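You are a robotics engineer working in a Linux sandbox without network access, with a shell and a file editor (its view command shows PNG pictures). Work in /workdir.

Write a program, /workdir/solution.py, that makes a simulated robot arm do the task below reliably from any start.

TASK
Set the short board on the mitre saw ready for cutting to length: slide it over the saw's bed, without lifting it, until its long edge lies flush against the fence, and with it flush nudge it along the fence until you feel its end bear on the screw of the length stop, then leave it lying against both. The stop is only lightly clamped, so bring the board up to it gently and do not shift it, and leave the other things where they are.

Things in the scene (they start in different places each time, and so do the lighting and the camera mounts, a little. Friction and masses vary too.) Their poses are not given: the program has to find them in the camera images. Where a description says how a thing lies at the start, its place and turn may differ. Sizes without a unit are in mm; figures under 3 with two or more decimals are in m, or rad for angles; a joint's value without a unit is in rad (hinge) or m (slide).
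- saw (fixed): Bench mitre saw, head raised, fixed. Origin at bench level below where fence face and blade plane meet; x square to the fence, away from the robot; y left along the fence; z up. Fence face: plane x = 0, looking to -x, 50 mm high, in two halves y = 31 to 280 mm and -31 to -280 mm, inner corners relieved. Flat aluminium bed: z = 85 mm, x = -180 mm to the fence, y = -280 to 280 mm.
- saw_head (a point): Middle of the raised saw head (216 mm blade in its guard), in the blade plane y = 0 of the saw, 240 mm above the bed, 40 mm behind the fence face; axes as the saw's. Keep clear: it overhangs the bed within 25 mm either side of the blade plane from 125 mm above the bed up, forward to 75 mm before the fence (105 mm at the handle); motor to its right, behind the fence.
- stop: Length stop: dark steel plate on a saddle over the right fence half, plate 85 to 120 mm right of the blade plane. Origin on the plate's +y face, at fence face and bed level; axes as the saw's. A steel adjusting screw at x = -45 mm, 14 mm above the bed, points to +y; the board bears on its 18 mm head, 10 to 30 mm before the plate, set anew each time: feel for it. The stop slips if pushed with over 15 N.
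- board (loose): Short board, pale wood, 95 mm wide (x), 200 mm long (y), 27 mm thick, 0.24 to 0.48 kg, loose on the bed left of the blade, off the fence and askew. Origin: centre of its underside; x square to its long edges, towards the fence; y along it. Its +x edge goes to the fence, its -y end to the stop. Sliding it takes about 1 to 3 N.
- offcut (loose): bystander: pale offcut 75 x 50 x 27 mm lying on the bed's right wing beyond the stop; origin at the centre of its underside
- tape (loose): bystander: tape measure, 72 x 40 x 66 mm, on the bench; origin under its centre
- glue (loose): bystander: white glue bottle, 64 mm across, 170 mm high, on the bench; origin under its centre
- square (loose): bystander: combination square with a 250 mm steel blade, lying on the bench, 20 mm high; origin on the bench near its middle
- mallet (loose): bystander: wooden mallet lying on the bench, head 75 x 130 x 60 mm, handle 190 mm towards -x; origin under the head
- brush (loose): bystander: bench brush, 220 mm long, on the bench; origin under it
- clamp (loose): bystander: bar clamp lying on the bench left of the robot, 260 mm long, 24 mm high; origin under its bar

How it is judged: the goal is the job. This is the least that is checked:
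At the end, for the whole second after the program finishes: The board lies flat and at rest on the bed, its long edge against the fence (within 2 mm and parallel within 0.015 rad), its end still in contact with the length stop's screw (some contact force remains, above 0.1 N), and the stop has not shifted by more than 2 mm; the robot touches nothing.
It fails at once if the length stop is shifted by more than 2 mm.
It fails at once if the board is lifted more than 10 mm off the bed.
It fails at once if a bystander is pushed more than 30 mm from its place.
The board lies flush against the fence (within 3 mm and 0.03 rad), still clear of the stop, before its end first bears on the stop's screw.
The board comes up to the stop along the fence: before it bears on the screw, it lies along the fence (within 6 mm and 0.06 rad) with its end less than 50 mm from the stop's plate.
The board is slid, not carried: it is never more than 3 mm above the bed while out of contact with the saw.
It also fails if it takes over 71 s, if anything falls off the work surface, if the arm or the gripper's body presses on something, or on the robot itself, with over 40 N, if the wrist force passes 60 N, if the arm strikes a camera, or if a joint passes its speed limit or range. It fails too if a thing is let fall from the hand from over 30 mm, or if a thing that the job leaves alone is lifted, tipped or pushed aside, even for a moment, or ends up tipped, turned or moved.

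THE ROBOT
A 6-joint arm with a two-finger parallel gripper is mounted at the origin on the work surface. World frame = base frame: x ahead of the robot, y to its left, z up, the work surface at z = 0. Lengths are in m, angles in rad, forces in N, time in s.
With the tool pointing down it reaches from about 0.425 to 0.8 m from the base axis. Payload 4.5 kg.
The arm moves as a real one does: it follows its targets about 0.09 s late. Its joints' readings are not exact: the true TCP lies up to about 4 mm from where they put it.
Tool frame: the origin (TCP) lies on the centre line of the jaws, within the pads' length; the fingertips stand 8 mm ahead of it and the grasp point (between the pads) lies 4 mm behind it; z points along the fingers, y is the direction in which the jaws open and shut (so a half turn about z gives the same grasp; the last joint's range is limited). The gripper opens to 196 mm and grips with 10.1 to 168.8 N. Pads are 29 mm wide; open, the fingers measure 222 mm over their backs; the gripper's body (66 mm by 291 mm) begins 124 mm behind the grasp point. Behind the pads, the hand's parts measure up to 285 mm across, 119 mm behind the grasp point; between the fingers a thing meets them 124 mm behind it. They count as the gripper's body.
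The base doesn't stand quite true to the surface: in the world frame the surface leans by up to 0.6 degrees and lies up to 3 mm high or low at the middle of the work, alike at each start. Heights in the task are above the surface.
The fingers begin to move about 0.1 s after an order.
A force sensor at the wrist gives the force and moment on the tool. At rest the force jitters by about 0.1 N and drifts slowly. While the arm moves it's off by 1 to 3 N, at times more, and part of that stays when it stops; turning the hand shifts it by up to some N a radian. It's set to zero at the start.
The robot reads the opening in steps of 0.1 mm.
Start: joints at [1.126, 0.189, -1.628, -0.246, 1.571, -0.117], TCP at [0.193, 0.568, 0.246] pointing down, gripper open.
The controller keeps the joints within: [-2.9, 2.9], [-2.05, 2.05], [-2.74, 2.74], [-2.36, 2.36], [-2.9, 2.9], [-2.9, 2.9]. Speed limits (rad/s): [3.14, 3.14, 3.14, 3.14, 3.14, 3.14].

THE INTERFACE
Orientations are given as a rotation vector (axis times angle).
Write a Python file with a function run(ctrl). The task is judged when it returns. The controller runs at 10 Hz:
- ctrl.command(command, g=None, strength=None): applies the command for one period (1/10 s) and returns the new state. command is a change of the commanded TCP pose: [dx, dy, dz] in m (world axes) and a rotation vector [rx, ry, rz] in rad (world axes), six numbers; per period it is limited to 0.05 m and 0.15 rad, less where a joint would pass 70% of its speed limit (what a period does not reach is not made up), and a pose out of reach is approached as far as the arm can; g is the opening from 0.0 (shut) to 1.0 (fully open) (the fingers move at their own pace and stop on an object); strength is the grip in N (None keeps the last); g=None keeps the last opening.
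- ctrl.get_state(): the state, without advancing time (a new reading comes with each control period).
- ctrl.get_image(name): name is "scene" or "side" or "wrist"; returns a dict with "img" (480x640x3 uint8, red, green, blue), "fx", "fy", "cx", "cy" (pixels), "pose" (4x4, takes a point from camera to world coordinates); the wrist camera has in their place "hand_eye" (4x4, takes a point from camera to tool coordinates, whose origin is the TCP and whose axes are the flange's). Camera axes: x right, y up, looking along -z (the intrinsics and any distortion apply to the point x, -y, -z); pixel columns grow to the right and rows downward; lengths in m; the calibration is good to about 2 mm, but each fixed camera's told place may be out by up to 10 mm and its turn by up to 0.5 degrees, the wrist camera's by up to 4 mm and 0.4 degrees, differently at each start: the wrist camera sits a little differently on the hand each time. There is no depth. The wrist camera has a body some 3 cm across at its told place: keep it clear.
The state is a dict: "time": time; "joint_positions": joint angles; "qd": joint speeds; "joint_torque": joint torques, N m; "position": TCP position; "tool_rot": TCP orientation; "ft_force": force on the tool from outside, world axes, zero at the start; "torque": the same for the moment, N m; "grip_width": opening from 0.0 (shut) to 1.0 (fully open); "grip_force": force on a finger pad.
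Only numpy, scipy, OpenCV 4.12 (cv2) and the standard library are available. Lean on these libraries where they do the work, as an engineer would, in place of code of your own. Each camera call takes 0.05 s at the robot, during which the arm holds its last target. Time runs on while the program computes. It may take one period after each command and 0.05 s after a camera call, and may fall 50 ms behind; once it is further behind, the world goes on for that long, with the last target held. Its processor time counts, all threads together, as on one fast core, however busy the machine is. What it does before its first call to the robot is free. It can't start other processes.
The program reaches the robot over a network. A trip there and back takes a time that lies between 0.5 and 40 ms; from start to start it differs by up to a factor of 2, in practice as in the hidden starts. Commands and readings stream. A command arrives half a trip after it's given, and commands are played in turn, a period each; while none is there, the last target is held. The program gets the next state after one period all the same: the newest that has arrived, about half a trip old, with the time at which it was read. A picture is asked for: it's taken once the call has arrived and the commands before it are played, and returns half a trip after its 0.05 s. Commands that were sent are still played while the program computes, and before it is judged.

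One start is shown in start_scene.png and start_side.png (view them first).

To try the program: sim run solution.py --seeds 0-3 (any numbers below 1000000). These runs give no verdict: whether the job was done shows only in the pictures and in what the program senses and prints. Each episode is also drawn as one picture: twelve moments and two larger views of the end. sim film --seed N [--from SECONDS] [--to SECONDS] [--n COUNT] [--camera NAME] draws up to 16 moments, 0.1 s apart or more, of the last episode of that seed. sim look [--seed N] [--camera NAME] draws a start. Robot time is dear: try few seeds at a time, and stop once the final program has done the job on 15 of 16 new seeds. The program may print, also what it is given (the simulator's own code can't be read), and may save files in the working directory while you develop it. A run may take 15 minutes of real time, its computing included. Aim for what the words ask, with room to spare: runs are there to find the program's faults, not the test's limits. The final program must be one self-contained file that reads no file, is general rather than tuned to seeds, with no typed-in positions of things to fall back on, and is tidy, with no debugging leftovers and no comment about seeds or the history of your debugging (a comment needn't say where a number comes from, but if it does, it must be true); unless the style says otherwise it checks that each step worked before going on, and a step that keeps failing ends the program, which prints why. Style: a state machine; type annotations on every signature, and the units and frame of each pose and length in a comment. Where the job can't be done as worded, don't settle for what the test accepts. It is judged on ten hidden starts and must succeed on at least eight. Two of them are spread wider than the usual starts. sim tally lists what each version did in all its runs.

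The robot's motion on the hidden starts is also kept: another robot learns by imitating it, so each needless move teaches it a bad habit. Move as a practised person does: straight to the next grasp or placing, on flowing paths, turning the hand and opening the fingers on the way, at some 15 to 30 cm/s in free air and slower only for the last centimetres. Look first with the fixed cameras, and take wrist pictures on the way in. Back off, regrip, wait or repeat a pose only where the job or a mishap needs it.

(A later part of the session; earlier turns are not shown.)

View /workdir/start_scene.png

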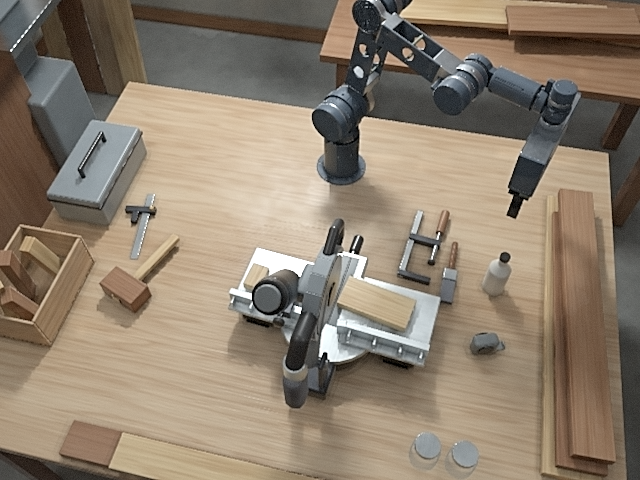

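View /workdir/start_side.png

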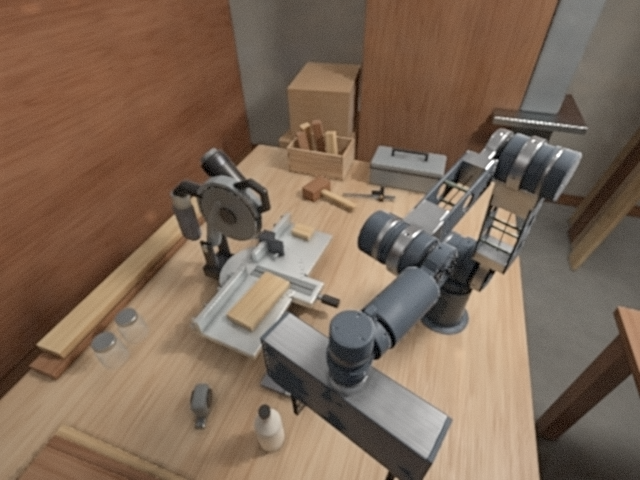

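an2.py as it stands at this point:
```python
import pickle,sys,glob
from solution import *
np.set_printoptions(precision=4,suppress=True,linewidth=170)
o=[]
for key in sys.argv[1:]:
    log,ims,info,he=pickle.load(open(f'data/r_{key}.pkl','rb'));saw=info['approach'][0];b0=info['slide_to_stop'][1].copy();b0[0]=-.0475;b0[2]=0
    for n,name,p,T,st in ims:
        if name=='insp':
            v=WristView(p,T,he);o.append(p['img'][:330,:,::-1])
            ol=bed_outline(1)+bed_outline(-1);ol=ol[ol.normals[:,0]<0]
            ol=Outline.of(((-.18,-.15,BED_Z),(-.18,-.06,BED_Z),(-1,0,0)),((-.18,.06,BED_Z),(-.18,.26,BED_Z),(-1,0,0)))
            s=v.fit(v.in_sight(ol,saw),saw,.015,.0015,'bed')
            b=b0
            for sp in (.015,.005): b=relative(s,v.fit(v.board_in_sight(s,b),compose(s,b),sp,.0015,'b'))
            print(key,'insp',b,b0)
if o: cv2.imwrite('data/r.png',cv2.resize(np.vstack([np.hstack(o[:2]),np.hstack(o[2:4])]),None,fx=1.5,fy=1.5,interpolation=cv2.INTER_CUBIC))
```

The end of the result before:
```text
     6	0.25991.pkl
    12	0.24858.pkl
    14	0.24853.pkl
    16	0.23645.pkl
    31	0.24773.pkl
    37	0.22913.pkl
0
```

```bash
cd /workdir; python3 - <<'E'
import cv2,pickle,numpy as np,subprocess
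F={}
for s in [*range(303,318),*range(328,340)]:
    p=subprocess.run(f'sim look --seed {s} --camera scene',shell=True,capture_output=True,text=True).stdout.split()[-1]
    F[s]=cv2.resize(cv2.imread(p),(160,120),interpolation=cv2.INTER_AREA).astype('f4')
for k in '0.24853 0.22913 0.24773 0.23645 0.25991 0.24858'.split():
    a=cv2.resize(pickle.load(open(f'data/c/{k}.pkl','rb'))['scene']['img'][...,::-1],(160,120),interpolation=cv2.INTER_AREA).astype('f4')
    print(k,min((abs(a-v).mean(),f) for f,v in F.items()))
E
```

```text
0.24853 (np.float32(0.44302082), 312)
0.22913 (np.float32(0.43350694), 336)
0.24773 (np.float32(0.42477432), 330)
0.23645 (np.float32(0.46609375), 315)
0.25991 (np.float32(0.44814235), 304)
0.24858 (np.float32(0.44923612), 311)
```

```bash
cd /workdir; for s in 215 304 311-312 315 330 336; do sim run solution.py --seeds $s | grep -v -e printed: -e ' run$'; done
```

```text
seed 215: ran (19.37 s, 0.09 s of it while the program computed)
  peaks (forces smoothed over 0.04 s; joint_speed as a share of its limit): {'wrist_N': 14.91, 'joint_speed': 0.3}
    Felt the screw 12 mm before the stop's plate, pushing with 5.9 N.
    The board lies against the fence and the stop.
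seed 215 drawn, picture: /workdir/pics/film_90_215.png
seed 304: ran (14.91 s, 0.1 s of it while the program computed)
  peaks (forces smoothed over 0.04 s; joint_speed as a share of its limit): {'wrist_N': 13.59, 'joint_speed': 0.25}
    Felt the screw 31 mm before the stop's plate, pushing with 5.3 N.
    The board lies against the fence and the stop.
seed 304 drawn, picture: /workdir/pics/film_91_304.png
seed 311: ran (16.31 s, 0.08 s of it while the program computed)
  peaks (forces smoothed over 0.04 s; joint_speed as a share of its limit): {'wrist_N': 14.59, 'joint_speed': 0.25}
    Felt the screw 23 mm before the stop's plate, pushing with 5.9 N.
    The board lies against the fence and the stop.
seed 312: ran (18.32 s, 0.09 s of it while the program computed)
  peaks (forces smoothed over 0.04 s; joint_speed as a share of its limit): {'wrist_N': 15.2, 'joint_speed': 0.26}
    Felt the screw 19 mm before the stop's plate, pushing with 5.6 N.
    The board lies against the fence and the stop.
seed 311 drawn, picture: /workdir/pics/film_93_311.png
seed 312 drawn, picture: /workdir/pics/film_93_312.png
seed 315: ran (17.61 s, 0.1 s of it while the program computed)
  peaks (forces smoothed over 0.04 s; joint_speed as a share of its limit): {'wrist_N': 15.78, 'joint_speed': 0.24}
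    Felt the screw 17 mm before the stop's plate, pushing with 6.7 N.
    The board lies against the fence and the stop.
seed 315 drawn, picture: /workdir/pics/film_94_315.png
seed 330: ran (19.7 s, 0.09 s of it while the program computed)
  peaks (forces smoothed over 0.04 s; joint_speed as a share of its limit): {'wrist_N': 13.31, 'joint_speed': 0.21}
    Felt the screw 6 mm before the stop's plate, pushing with 5.3 N.
    The board lies against the fence and the stop.
seed 330 drawn, picture: /workdir/pics/film_95_330.png
seed 336: ran (16.85 s, 0.07 s of it while the program computed)
  peaks (forces smoothed over 0.04 s; joint_speed as a share of its limit): {'wrist_N': 19.61, 'joint_speed': 0.26}
    Felt the screw 23 mm before the stop's plate, pushing with 4.6 N.
    The board lies against the fence and the stop.
seed 336 drawn, picture: /workdir/pics/film_96_336.png
```

```bash
cd /workdir; sed -n '1,75p;405,680p' solution.py; python3 - <<'E'
import ast
t=ast.parse(open('solution.py').read())
for n in ast.walk(t):
    if isinstance(n,ast.FunctionDef):
        if n.returns is None or any(a.annotation is None and a.arg!='self' for a in n.args.args): print('unannotated',n.name)
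import re;s=open('solution.py').read()
print([k for k in set(re.findall(r'\b[A-Z][A-Z_]{3,}\b',s)) if len(re.findall(r'\b'+k+r'\b',s))<2])
E
```

View /workdir/pics/part_0_205.png

```text
"""Set the short board on the mitre saw: flush to the fence, then up to the length stop.

The shut fingers push the board's long edge until the fence is felt, go round its corner,
and push its end along the fence until the stop's screw is felt.

Units are m, rad, N and s throughout. Frames:
  world  the robot's base frame.
  saw    origin where fence face and blade plane meet, x into the fence, y left along it.
  board  origin at its centre, x towards the fence, y along it.
  tool   origin at the TCP, z along the fingers, y across the jaws.
A planar pose is (x, y, yaw). In the saw and board frames z stays the world's z.
"""
from __future__ import annotations

from collections import deque
from collections.abc import Callable, Sequence
from dataclasses import dataclass
from enum import Enum, auto
from typing import Any

import cv2
import numpy as np
from scipy.ndimage import gaussian_filter1d, map_coordinates
from scipy.optimize import least_squares
from scipy.spatial.transform import Rotation

Array = np.ndarray
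Vector = Sequence[float] | Array

# Saw, stop and board (m, saw frame).
BED_Z = 0.085
BED_FRONT_X, BED_BACK_X, BED_HALF_Y = -0.180, 0.040, 0.280
BOARD_HALF_X, BOARD_HALF_Y, BOARD_THICKNESS = 0.0475, 0.100, 0.027
PLATE_Y_RANGE = (-0.120, -0.085)
PLATE_WIDTH, PLATE_HEIGHT = 0.067, 0.075  # as the side camera sees it
SCREW_LENGTH_RANGE = (0.010, 0.030)

# Hand (m, tool frame).
TIP_Z = 0.008
FINGER_HALF_X = 0.0145  # half a pad's width
FINGER_HALF_Y = 0.014  # shut: from the centre line to where a finger's back meets the board
BODY_EDGE = (0.033, 0.0, -0.123)  # lower edge of the gripper's body, on the camera's side
SENSOR_TO_TIP = 0.28  # lever that turns the wrist moment into a force at the fingertips
GRIP_FORCE = 60.0  # N
# Fingers down, the body's long side square to the fence, the camera away from the saw head.
TOOL_IN_SAW = Rotation.from_matrix([[0, 1, 0], [1, 0, 0], [0, 0, -1]])

# Places of the TCP (m, saw frame).
LOOK_X, LOOK_Y, LOOK_Z = -0.170, 0.155, BED_Z + 0.125
PUSH_Z = BED_Z + TIP_Z + 0.013
CLEAR_Z = BED_Z + BOARD_THICKNESS + TIP_Z + 0.020
MIN_HAND_Y = 0.085  # keeps hand and wrist clear of the saw head
END_PUSH_X = -0.070  # outside the board's middle, so that its far end leans on the fence
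CLEARANCE = 0.012  # between finger and board while passing it

# Motion (s, m/s, m/s^2).
PERIOD = 0.1
PICTURE_LAG = 0.07  # how far the hand trails its target when a picture is taken on the move
ACCELERATION = 0.5
TRAVEL_SPEED, NEAR_SPEED, LOOK_SPEED, PUSH_SPEED = 0.28, 0.16, 0.08, 0.055
FENCE_FEEL_SPEED, STOP_FEEL_SPEED = 0.0025, 0.006
BRAKING_RATE = 2.5  # 1/s: speed allowed per distance left before a touch is possible
FENCE_MARGIN, STOP_MARGIN = 0.003, 0.008  # m, uncertainty of the seen fence and stop

# Forces at the fingertips (N).
BUMP_FORCE = 12.0
TOUCH_FORCE = 0.4
MAX_FRICTION = 3.0  # the most that sliding the board takes
FENCE_FORCE = 6.0
LEAN_FORCE = 1.5  # aimed-for push into the fence while sliding along it
SCREW_FORCE = 2.0  # rise over the sliding friction that marks the screw
SLIDE_FORCE_LIMIT = 10.0

FLUSH_GAP, FLUSH_ANGLE = 0.005, 0.025  # m, rad: flush, as far as the wrist camera can tell
MIN_SUPPORT = 0.35  # share of an outline that must lie on edges of the picture
        """Level force (x, y) of the fingertips on the board.

        It is taken from the wrist moment, which motion disturbs far less than the force.
        """
        moment = turn(-self.saw[2], self.state["torque"] - self.moment_bias)
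        return np.array([moment[1], -moment[0]]) / SENSOR_TO_TIP

    def step(self, move: Vector, spin: Vector = (0.0, 0.0, 0.0)) -> None:
        """Move the target for one period, turning it by the rotation vector spin (rad, world)."""
        world_move = turn(self.saw[2], move)
        self.state = self.ctrl.command(np.concatenate([world_move, spin]), g=0.0,
                                       strength=GRIP_FORCE)
        self.world_target = self.world_target + world_move
        self.world_velocity = world_move / PERIOD
        self.rotation = Rotation.from_rotvec(spin) * self.rotation

    def glide(self, corners: Sequence[Vector], radii: Sequence[float], top_speed: float,
              end_speed: float = 0.0) -> None:
        """Flow through free air past corners, squaring the hand to the saw; re-zero the push."""
        path = rounded_path(np.vstack([self.target, *corners]), radii)
        points = timed_path(path, float(np.linalg.norm(self.world_velocity)), top_speed, end_speed)
        squared = Rotation.from_euler("z", self.saw[2]) * TOOL_IN_SAW
        spin = (squared * self.rotation.inv()).as_rotvec()
        shares = np.diff(np.sin(np.linspace(0.0, np.pi / 2, len(points) + 1)) ** 2)
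        moments = []
        for point, share in zip(points, shares):
            self.step(point - self.target, spin * share)
            moments.append(self.state["torque"])
            if max(np.linalg.norm(self.push), abs(self.state["ft_force"][2])) > BUMP_FORCE:
                raise StepFailed("the hand bumped into something")
        self.moment_bias = np.median(moments, axis=0)

    def tool_pose(self) -> Array:
        """4x4, tool to world (m), at the moment of a picture asked for now."""
        pose = np.eye(4)
        pose[:3, :3] = self.rotation.as_matrix()
        pose[:3, 3] = self.world_target - PICTURE_LAG * self.world_velocity
        return pose


# ---------------------------------------------------------------- the job

class State(Enum):
    LOOK = auto()
    APPROACH = auto()
    REACH_EDGE = auto()
    PUSH_TO_FENCE = auto()
    CHECK_FLUSH = auto()
    REACH_END = auto()
    SLIDE_TO_STOP = auto()
    WITHDRAW = auto()
    RECOVER = auto()
    DONE = auto()


class Job:
    """State machine: each handler does one step, checks it and returns the next state.

    All places and lengths in the handlers are in m, in the saw frame.
    """

    def __init__(self, ctrl: Any) -> None:
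        self.ctrl = ctrl
        self.hand = Hand(ctrl)
        self.board = np.zeros(3)  # planar pose, saw frame
        self.plate_y = 0.0  # m, saw frame
        self.side_picture: dict[str, Any] = {}
        self.hand_eye = np.eye(4)  # wrist camera to tool, m

    def run(self) -> None:
        """Go through the states; a failed step is tried again, up to MAX_ATTEMPTS in all."""
        handlers: dict[State, Callable[[], State]] = {
            State.LOOK: self.look,
            State.APPROACH: self.approach,
            State.REACH_EDGE: self.reach_edge,
            State.PUSH_TO_FENCE: self.push_to_fence,
            State.CHECK_FLUSH: self.check_flush,
            State.REACH_END: self.reach_end,
            State.SLIDE_TO_STOP: self.slide_to_stop,
            State.WITHDRAW: self.withdraw,
            State.RECOVER: self.recover,
        }
        state, failures = State.LOOK, 0
        while state is not State.DONE:
            try:
                state = handlers[state]()
            except StepFailed as reason:
                failures += 1
                print(f"{state.name} failed: {reason}")
                self.back_off()
                if failures == MAX_ATTEMPTS:
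                    print(f"Giving up after {failures} failed attempts.")
                    return
                state = state if state in (State.LOOK, State.APPROACH) else State.RECOVER
        print("The board lies against the fence and the stop.")

    def look(self) -> State:
        """Find saw, board and stop with the fixed cameras."""
        self.side_picture = self.ctrl.get_image("side")
        self.hand.saw, self.board = find_saw_and_board(self.ctrl.get_image("scene"))
        self.plate_y = find_plate_y(self.side_picture, self.hand.saw, self.board)
        return State.APPROACH

    def approach(self) -> State:
        """Travel to above the bed, shutting the fingers, and refine the poses from the wrist."""
        hand = self.hand
        above = np.array([LOOK_X, LOOK_Y, LOOK_Z])
        if np.linalg.norm(above - hand.target) > 0.05:
            hand.glide([above + (0.0, 0.035, 0.02), above], [0.05], TRAVEL_SPEED, LOOK_SPEED)
        picture = self.ctrl.get_image("wrist")
        self.hand_eye = calibrate_hand_eye(picture)
        view = WristView(picture, hand.tool_pose(), self.hand_eye)

        bed = view.in_sight(bed_outline(1), hand.saw)
        both = bed + view.board_in_sight(hand.saw, self.board).at(self.board)
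        moves = np.arange(-0.040, 0.041, 0.004)
        saw, _ = view.shift(both, hand.saw, moves, moves, 0.006)
        hand.saw = view.fit(view.in_sight(bed_outline(1), saw), saw, 0.010, 0.0015, "the bed")
        self.see_board(view, 0.016)
        self.plate_y = find_plate_y(self.side_picture, hand.saw, self.board)
        return State.REACH_EDGE

    def reach_edge(self) -> State:
        """Come down beside the middle of the board's free long edge, heading for the fence."""
        centre_x, centre_y, yaw = self.board
        y = max(centre_y - BOARD_HALF_X * np.sin(yaw) / 2 + 0.008, MIN_HAND_Y)
        edge_x = centre_x - BOARD_HALF_X / np.cos(yaw) - (y - centre_y) * np.tan(yaw)
        touch_x = edge_x - FINGER_HALF_X * abs(np.tan(yaw)) - FINGER_HALF_Y
        x = touch_x - CLEARANCE
        self.hand.glide([(x, y, CLEAR_Z), (x, y, PUSH_Z), (touch_x - 0.003, y, PUSH_Z)],
                        [0.03, 0.01], NEAR_SPEED, self.fence_speed(touch_x))
        return State.PUSH_TO_FENCE

    def push_to_fence(self) -> State:
        """Push until the fence is felt; the board swings flush as it arrives."""
        hand = self.hand
        while hand.push[0] < FENCE_FORCE:
            if self.fence_gap(hand.target[0]) < -3 * FENCE_MARGIN:
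                raise StepFailed("the fence was not felt where it was seen")
            hand.step((self.fence_speed(hand.target[0]) * PERIOD, 0.0, 0.0))
        gap = self.fence_gap(hand.position[0])
        if gap > 2 * FENCE_MARGIN:
            raise StepFailed(f"the board stuck {gap * 1000:.0f} mm before the fence")
        hand.step((-0.002, 0.0, 0.0))  # take the load off at once: the arm is stiff this way
        # The board has swung about the finger, which keeps its place on the edge.
        _, centre_y, yaw = self.board
        edge_middle_y = centre_y - BOARD_HALF_X * np.sin(yaw)
        along_edge = (hand.target[1] - edge_middle_y) / np.cos(yaw)
        self.board = np.array([-BOARD_HALF_X, hand.target[1] - along_edge, 0.0])
        return State.CHECK_FLUSH

    def check_flush(self) -> State:
        """See that the board is flush, and where its end has come to lie."""
        self.see_board(self.wrist_view(), 0.025)
        self.require_flush()
        return State.REACH_END

    def reach_end(self) -> State:
        """Go round the board's corner to its left end, heading for the stop."""
        x = -2 * BOARD_HALF_X - FINGER_HALF_Y - CLEARANCE
        touch_y = self.board[1] + BOARD_HALF_Y + FINGER_HALF_X
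        y = touch_y + CLEARANCE
        self.hand.glide([(x, self.hand.target[1] + 0.015, PUSH_Z), (x, y, PUSH_Z),
                         (END_PUSH_X, y, PUSH_Z), (END_PUSH_X, touch_y + 0.003, PUSH_Z)],
                        [0.015, 0.018, 0.012], NEAR_SPEED, self.stop_speed(touch_y))
        return State.SLIDE_TO_STOP

    def slide_to_stop(self) -> State:
        """Slide the board along the fence until its end bears on the screw.

        The finger edges towards the fence as it goes, so that its friction keeps the board flush.
        """
        hand = self.hand
        efforts = deque([MAX_FRICTION] * 11, maxlen=11)  # N, recent pushes along the fence
        while True:
            if self.plate_gap(hand.target[1]) < SCREW_LENGTH_RANGE[0] - 2 * STOP_MARGIN:
                raise StepFailed("the stop's screw was not felt where it should be")
            advance = self.stop_speed(hand.target[1]) * PERIOD
            slant = np.clip(0.04 * (LEAN_FORCE - hand.push[0]), -0.02, 0.06)
            hand.step((slant * advance, -advance, 0.0))
            self.board[1] = min(self.board[1], hand.position[1] - FINGER_HALF_X - BOARD_HALF_Y)
            effort = -hand.push[1]
            if effort > TOUCH_FORCE:
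                efforts.append(effort)
            gap = self.plate_gap(hand.position[1])
            if gap > SCREW_LENGTH_RANGE[1] + 2 * STOP_MARGIN:
                if effort > SLIDE_FORCE_LIMIT:
                    raise StepFailed(f"the board stuck {gap * 1000:.0f} mm before the stop's plate")
                continue
            bearing = min(np.median(efforts) + SCREW_FORCE, SLIDE_FORCE_LIMIT)
            if effort > bearing:
                hand.step((0.0, 0.0, 0.0))  # unlike a snag, the screw still resists at rest
                if -hand.push[1] > bearing:
                    print(f"Felt the screw {gap * 1000:.0f} mm before the stop's plate, "
                          f"pushing with {-hand.push[1]:.1f} N.")
                    return State.WITHDRAW

    def withdraw(self) -> State:
        """Ease straight off the board's end, lift the hand away and see that the board stayed."""
        hand = self.hand
        for ease in (0.001, 0.002, 0.004):
            hand.step((0.0, ease, 0.0))
        x, y, _ = hand.target
        hand.glide([(x, y + 0.004, PUSH_Z), (x - 0.008, y + 0.004, CLEAR_Z),
                    (LOOK_X, y - 0.015, LOOK_Z)], [0.01, 0.03], NEAR_SPEED)
        left_at = self.board[1]
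        self.see_board(self.wrist_view(), 0.010, fixed_yaw=True)  # too little shows to tell the yaw
        self.require_flush()
        if self.board[1] - left_at > FLUSH_GAP:
            raise StepFailed("the board came away from the stop")
        return State.DONE

    def recover(self) -> State:
        """Look at the board again from above, to start over with the push to the fence."""
        y = max(self.board[1] + 0.03, MIN_HAND_Y)
        self.hand.glide([(LOOK_X, y, LOOK_Z)], [], NEAR_SPEED)
        view = self.wrist_view()
        saw, moves = self.hand.saw, np.arange(-0.06, 0.061, 0.005)
        board, _ = view.shift(view.board_in_sight(saw, self.board), compose(saw, self.board),
                              moves, moves, 0.008)
        self.board = relative(saw, board)
        self.see_board(view, 0.030)
        return State.REACH_EDGE

    def back_off(self) -> None:
        """After a failure, take the load off the fingers and lift them above the board."""
        hand = self.hand
        if hand.target[2] >= CLEAR_Z:
            hand.step((0.0, 0.0, 0.0))
            return
        away = -hand.world_velocity / max(np.linalg.norm(hand.world_velocity), 1e-9)
        if np.linalg.norm(hand.push) > 1.0:
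            for _ in range(2):
                hand.step(turn(-hand.saw[2], away) * 0.004)
        while hand.target[2] < CLEAR_Z:
            hand.step((0.0, 0.0, 0.008))

    def wrist_view(self) -> WristView:
        """Take a wrist picture."""
        return WristView(self.ctrl.get_image("wrist"), self.hand.tool_pose(), self.hand_eye)

    def see_board(self, view: WristView, reach: float, fixed_yaw: bool = False) -> None:
        """Update the board's pose from a wrist view, looking within reach (m) of the last one."""
        saw = self.hand.saw
        for span in (reach, 0.006):
            board = view.fit(view.board_in_sight(saw, self.board), compose(saw, self.board),
                             span, 0.0015, "the board", fixed_yaw)
            self.board = relative(saw, board)

    def require_flush(self) -> None:
        """Check the board's angle, and its gap to the fence at the end the wrist camera sees."""
        gap = -to_parent(self.board, (BOARD_HALF_X, BOARD_HALF_Y, 0.0))[0]
        if gap > FLUSH_GAP or abs(self.board[2]) > FLUSH_ANGLE:
            raise StepFailed(f"the board is not flush: {gap * 1000:.1f} mm, {self.board[2]:.3f} rad")

    @staticmethod
    def fence_gap(tcp_x: float) -> float:
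        """Gap (m) from board to fence with the fingers on its long edge at tcp_x (m, saw frame)."""
        return -(tcp_x + FINGER_HALF_Y + 2 * BOARD_HALF_X)

    def plate_gap(self, tcp_y: float) -> float:
        """Gap (m) from board to plate with the fingers on its end at tcp_y (m, saw frame)."""
        return tcp_y - FINGER_HALF_X - 2 * BOARD_HALF_Y - self.plate_y

    def fence_speed(self, tcp_x: float) -> float:
        """Speed (m/s) towards the fence at tcp_x (m, saw frame)."""
        return feeling_speed(self.fence_gap(tcp_x) - FENCE_MARGIN, FENCE_FEEL_SPEED)

    def stop_speed(self, tcp_y: float) -> float:
        """Speed (m/s) towards the stop at tcp_y (m, saw frame)."""
        return feeling_speed(self.plate_gap(tcp_y) - SCREW_LENGTH_RANGE[1] - STOP_MARGIN,
                             STOP_FEEL_SPEED)


def run(ctrl: Any) -> None:
    """Do the job with the robot's controller."""
['TM_CCORR']
```

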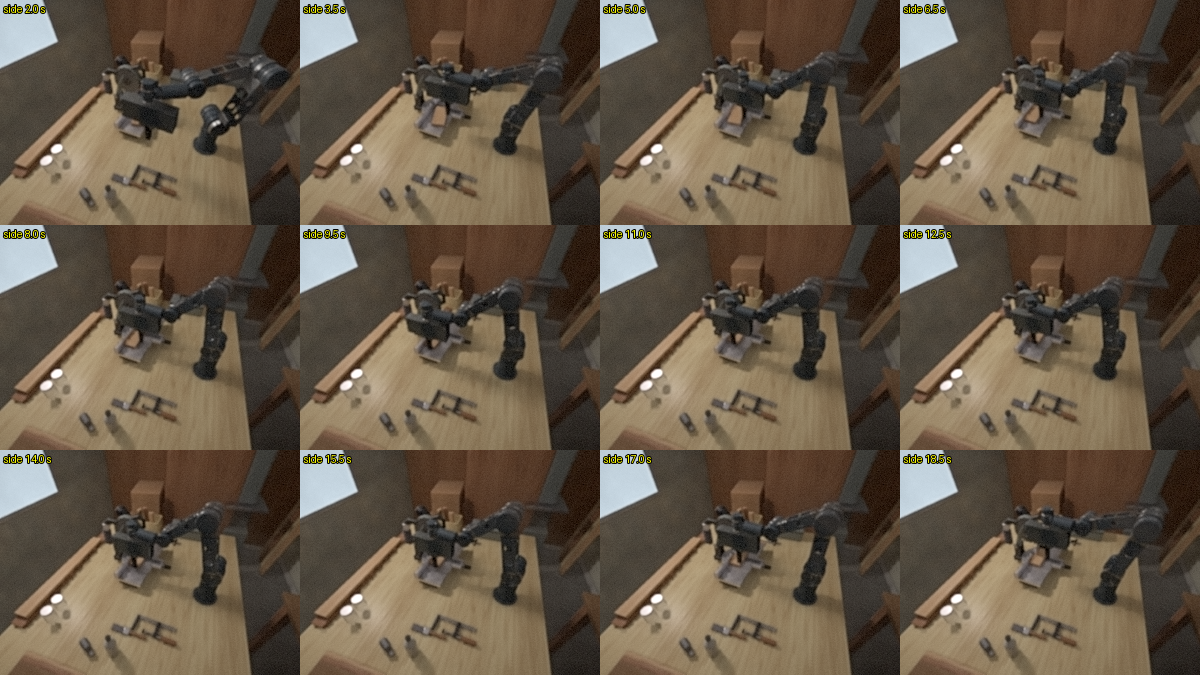

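```bash
cd /workdir; sim run solution.py --seeds 500-515 | grep -v -e printed: -e drawn | sed 's/(forces smoothed.*limit)//' ; sim tally | tail -2; python3 - <<'E'
import glob,cv2,numpy as np
o=[cv2.resize(cv2.imread(sorted(glob.glob(f'pics/film_*_{s}.png'))[-1])[675:1000,:600],None,fx=.75,fy=.75,interpolation=cv2.INTER_AREA) for s in range(500,516)]
cv2.imwrite('data/r.png',np.vstack([np.hstack(o[i:i+4]) for i in range(0,16,4)]))
E
```

View /workdir/data/r.png

```text
seed 500: ran (16.71 s, 0.1 s of it while the program computed)
  peaks : {'wrist_N': 15.17, 'joint_speed': 0.24}
    Felt the screw 24 mm before the stop's plate, pushing with 6.8 N.
    The board lies against the fence and the stop.
seed 501: ran (16.92 s, 0.11 s of it while the program computed)
  peaks : {'wrist_N': 13.64, 'joint_speed': 0.24}
    Felt the screw 23 mm before the stop's plate, pushing with 6.0 N.
    The board lies against the fence and the stop.
seed 502: ran (19.47 s, 0.1 s of it while the program computed)
  peaks : {'wrist_N': 11.96, 'joint_speed': 0.23}
    Felt the screw 4 mm before the stop's plate, pushing with 6.2 N.
    The board lies against the fence and the stop.
seed 503: ran (18.67 s, 0.1 s of it while the program computed)
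  peaks : {'wrist_N': 12.2, 'joint_speed': 0.25}
    Felt the screw 16 mm before the stop's plate, pushing with 6.6 N.
    The board lies against the fence and the stop.
seed 504: ran (16.06 s, 0.08 s of it while the program computed)
  peaks : {'wrist_N': 16.03, 'joint_speed': 0.26}
    Felt the screw 33 mm before the stop's plate, pushing with 5.5 N.
    The board lies against the fence and the stop.
seed 505: ran (16.8 s, 0.09 s of it while the program computed)
  peaks : {'wrist_N': 14.44, 'joint_speed': 0.29}
    Felt the screw 23 mm before the stop's plate, pushing with 5.8 N.
    The board lies against the fence and the stop.
seed 506: ran (16.29 s, 0.08 s of it while the program computed)
  peaks : {'wrist_N': 15.4, 'joint_speed': 0.23}
    Felt the screw 22 mm before the stop's plate, pushing with 5.3 N.
    The board lies against the fence and the stop.
seed 507: ran (18.54 s, 0.08 s of it while the program computed)
  peaks : {'wrist_N': 17.32, 'joint_speed': 0.27}
    Felt the screw 15 mm before the stop's plate, pushing with 4.6 N.
    The board lies against the fence and the stop.
seed 508: ran (18.38 s, 0.09 s of it while the program computed)
  peaks : {'wrist_N': 13.46, 'joint_speed': 0.23}
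    Felt the screw 11 mm before the stop's plate, pushing with 5.1 N.
    The board lies against the fence and the stop.
seed 509: ran (20.89 s, 0.09 s of it while the program computed)
  peaks : {'wrist_N': 12.06, 'joint_speed': 0.27}
    Felt the screw 2 mm before the stop's plate, pushing with 5.2 N.
    The board lies against the fence and the stop.
seed 510: ran (18.52 s, 0.09 s of it while the program computed)
  peaks : {'wrist_N': 15.86, 'joint_speed': 0.25}
    Felt the screw 12 mm before the stop's plate, pushing with 5.7 N.
    The board lies against the fence and the stop.
seed 511: ran (16.15 s, 0.09 s of it while the program computed)
  peaks : {'wrist_N': 14.93, 'joint_speed': 0.28}
    Felt the screw 23 mm before the stop's plate, pushing with 5.3 N.
    The board lies against the fence and the stop.
seed 512: ran (16.49 s, 0.13 s of it while the program computed)
  peaks : {'wrist_N': 16.92, 'joint_speed': 0.24}
    Felt the screw 20 mm before the stop's plate, pushing with 4.9 N.
    The board lies against the fence and the stop.
seed 513: ran (16.63 s, 0.1 s of it while the program computed)
  peaks : {'wrist_N': 16.74, 'joint_speed': 0.24}
    Felt the screw 27 mm before the stop's plate, pushing with 5.8 N.
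    The board lies against the fence and the stop.
seed 514: ran (15.68 s, 0.08 s of it while the program computed)
  peaks : {'wrist_N': 13.1, 'joint_speed': 0.23}
    Felt the screw 27 mm before the stop's plate, pushing with 5.9 N.
    The board lies against the fence and the stop.
seed 515: ran (17.36 s, 0.07 s of it while the program computed)
  peaks : {'wrist_N': 15.69, 'joint_speed': 0.3}
    Felt the screw 21 mm before the stop's plate, pushing with 5.6 N.
    The board lies against the fence and the stop.
16 run
version 10, cap.py: 41 runs, on seeds 215,300-339; peak wrist force 0 N, highest fall 0 mm, largest shift of a thing to be left alone 0 mm
version 11, solution.py as it stands: 23 runs, on seeds 215,304,311-312,315,330,336,500-515; peak wrist force 20 N, highest fall 0 mm, largest shift of a thing to be left alone 0 mm
```

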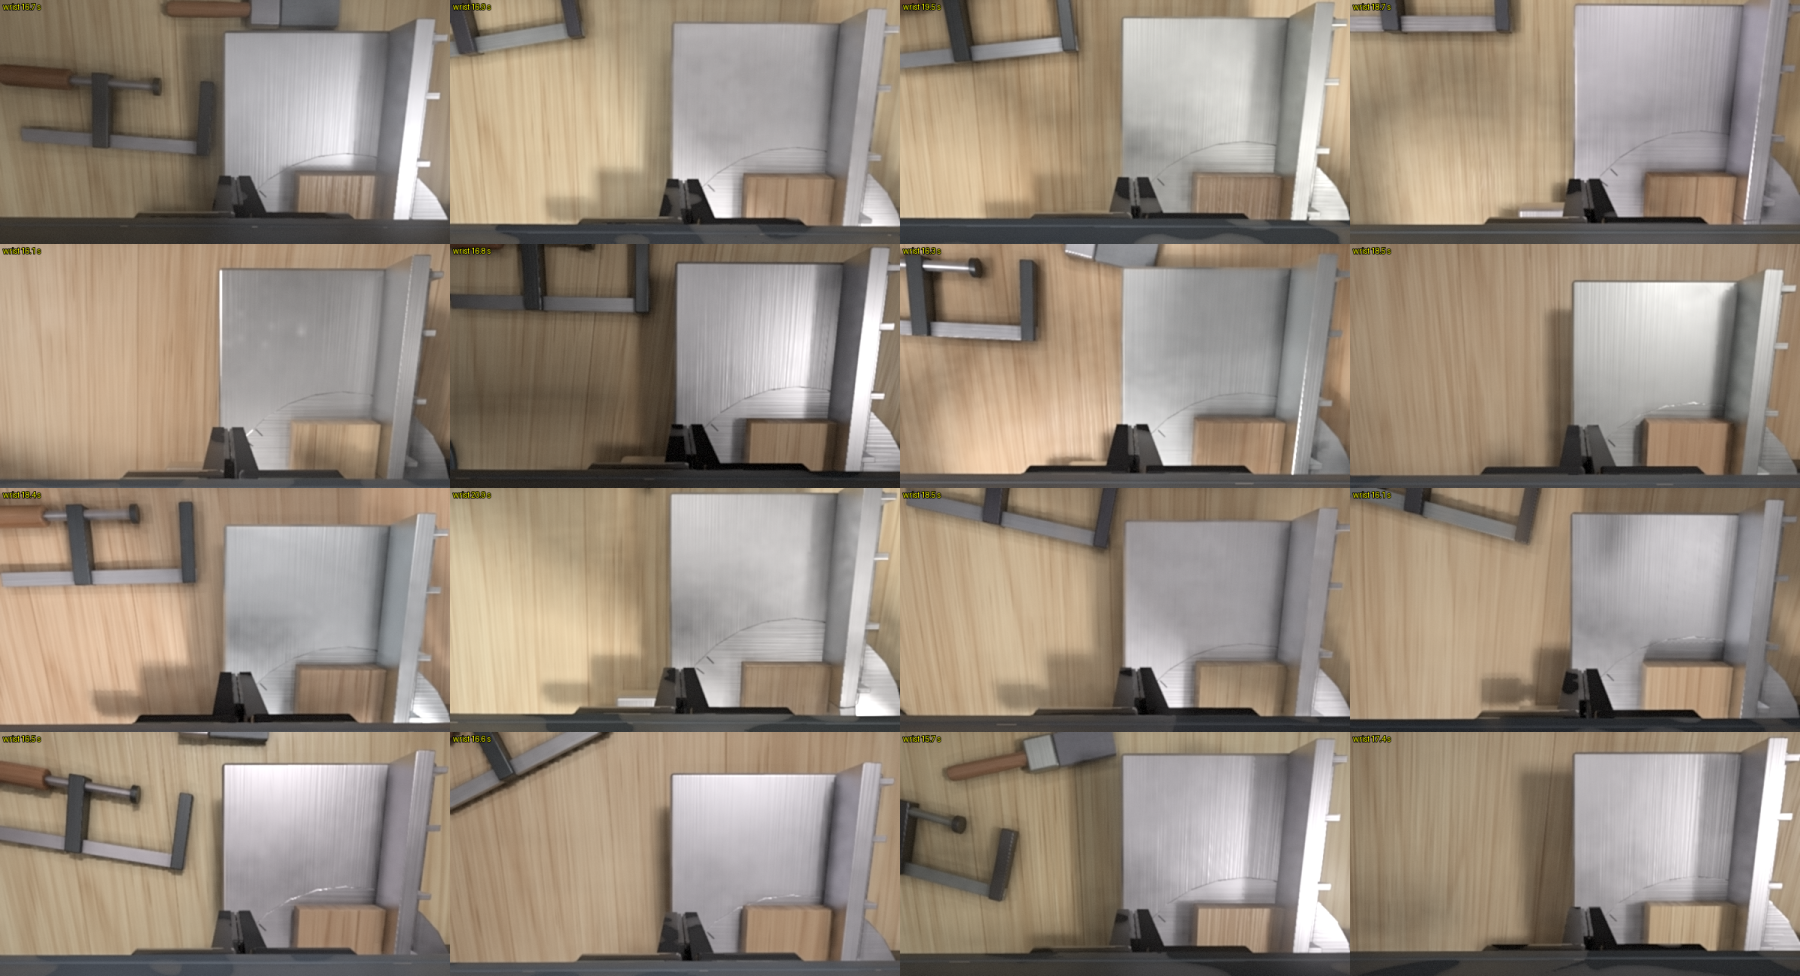

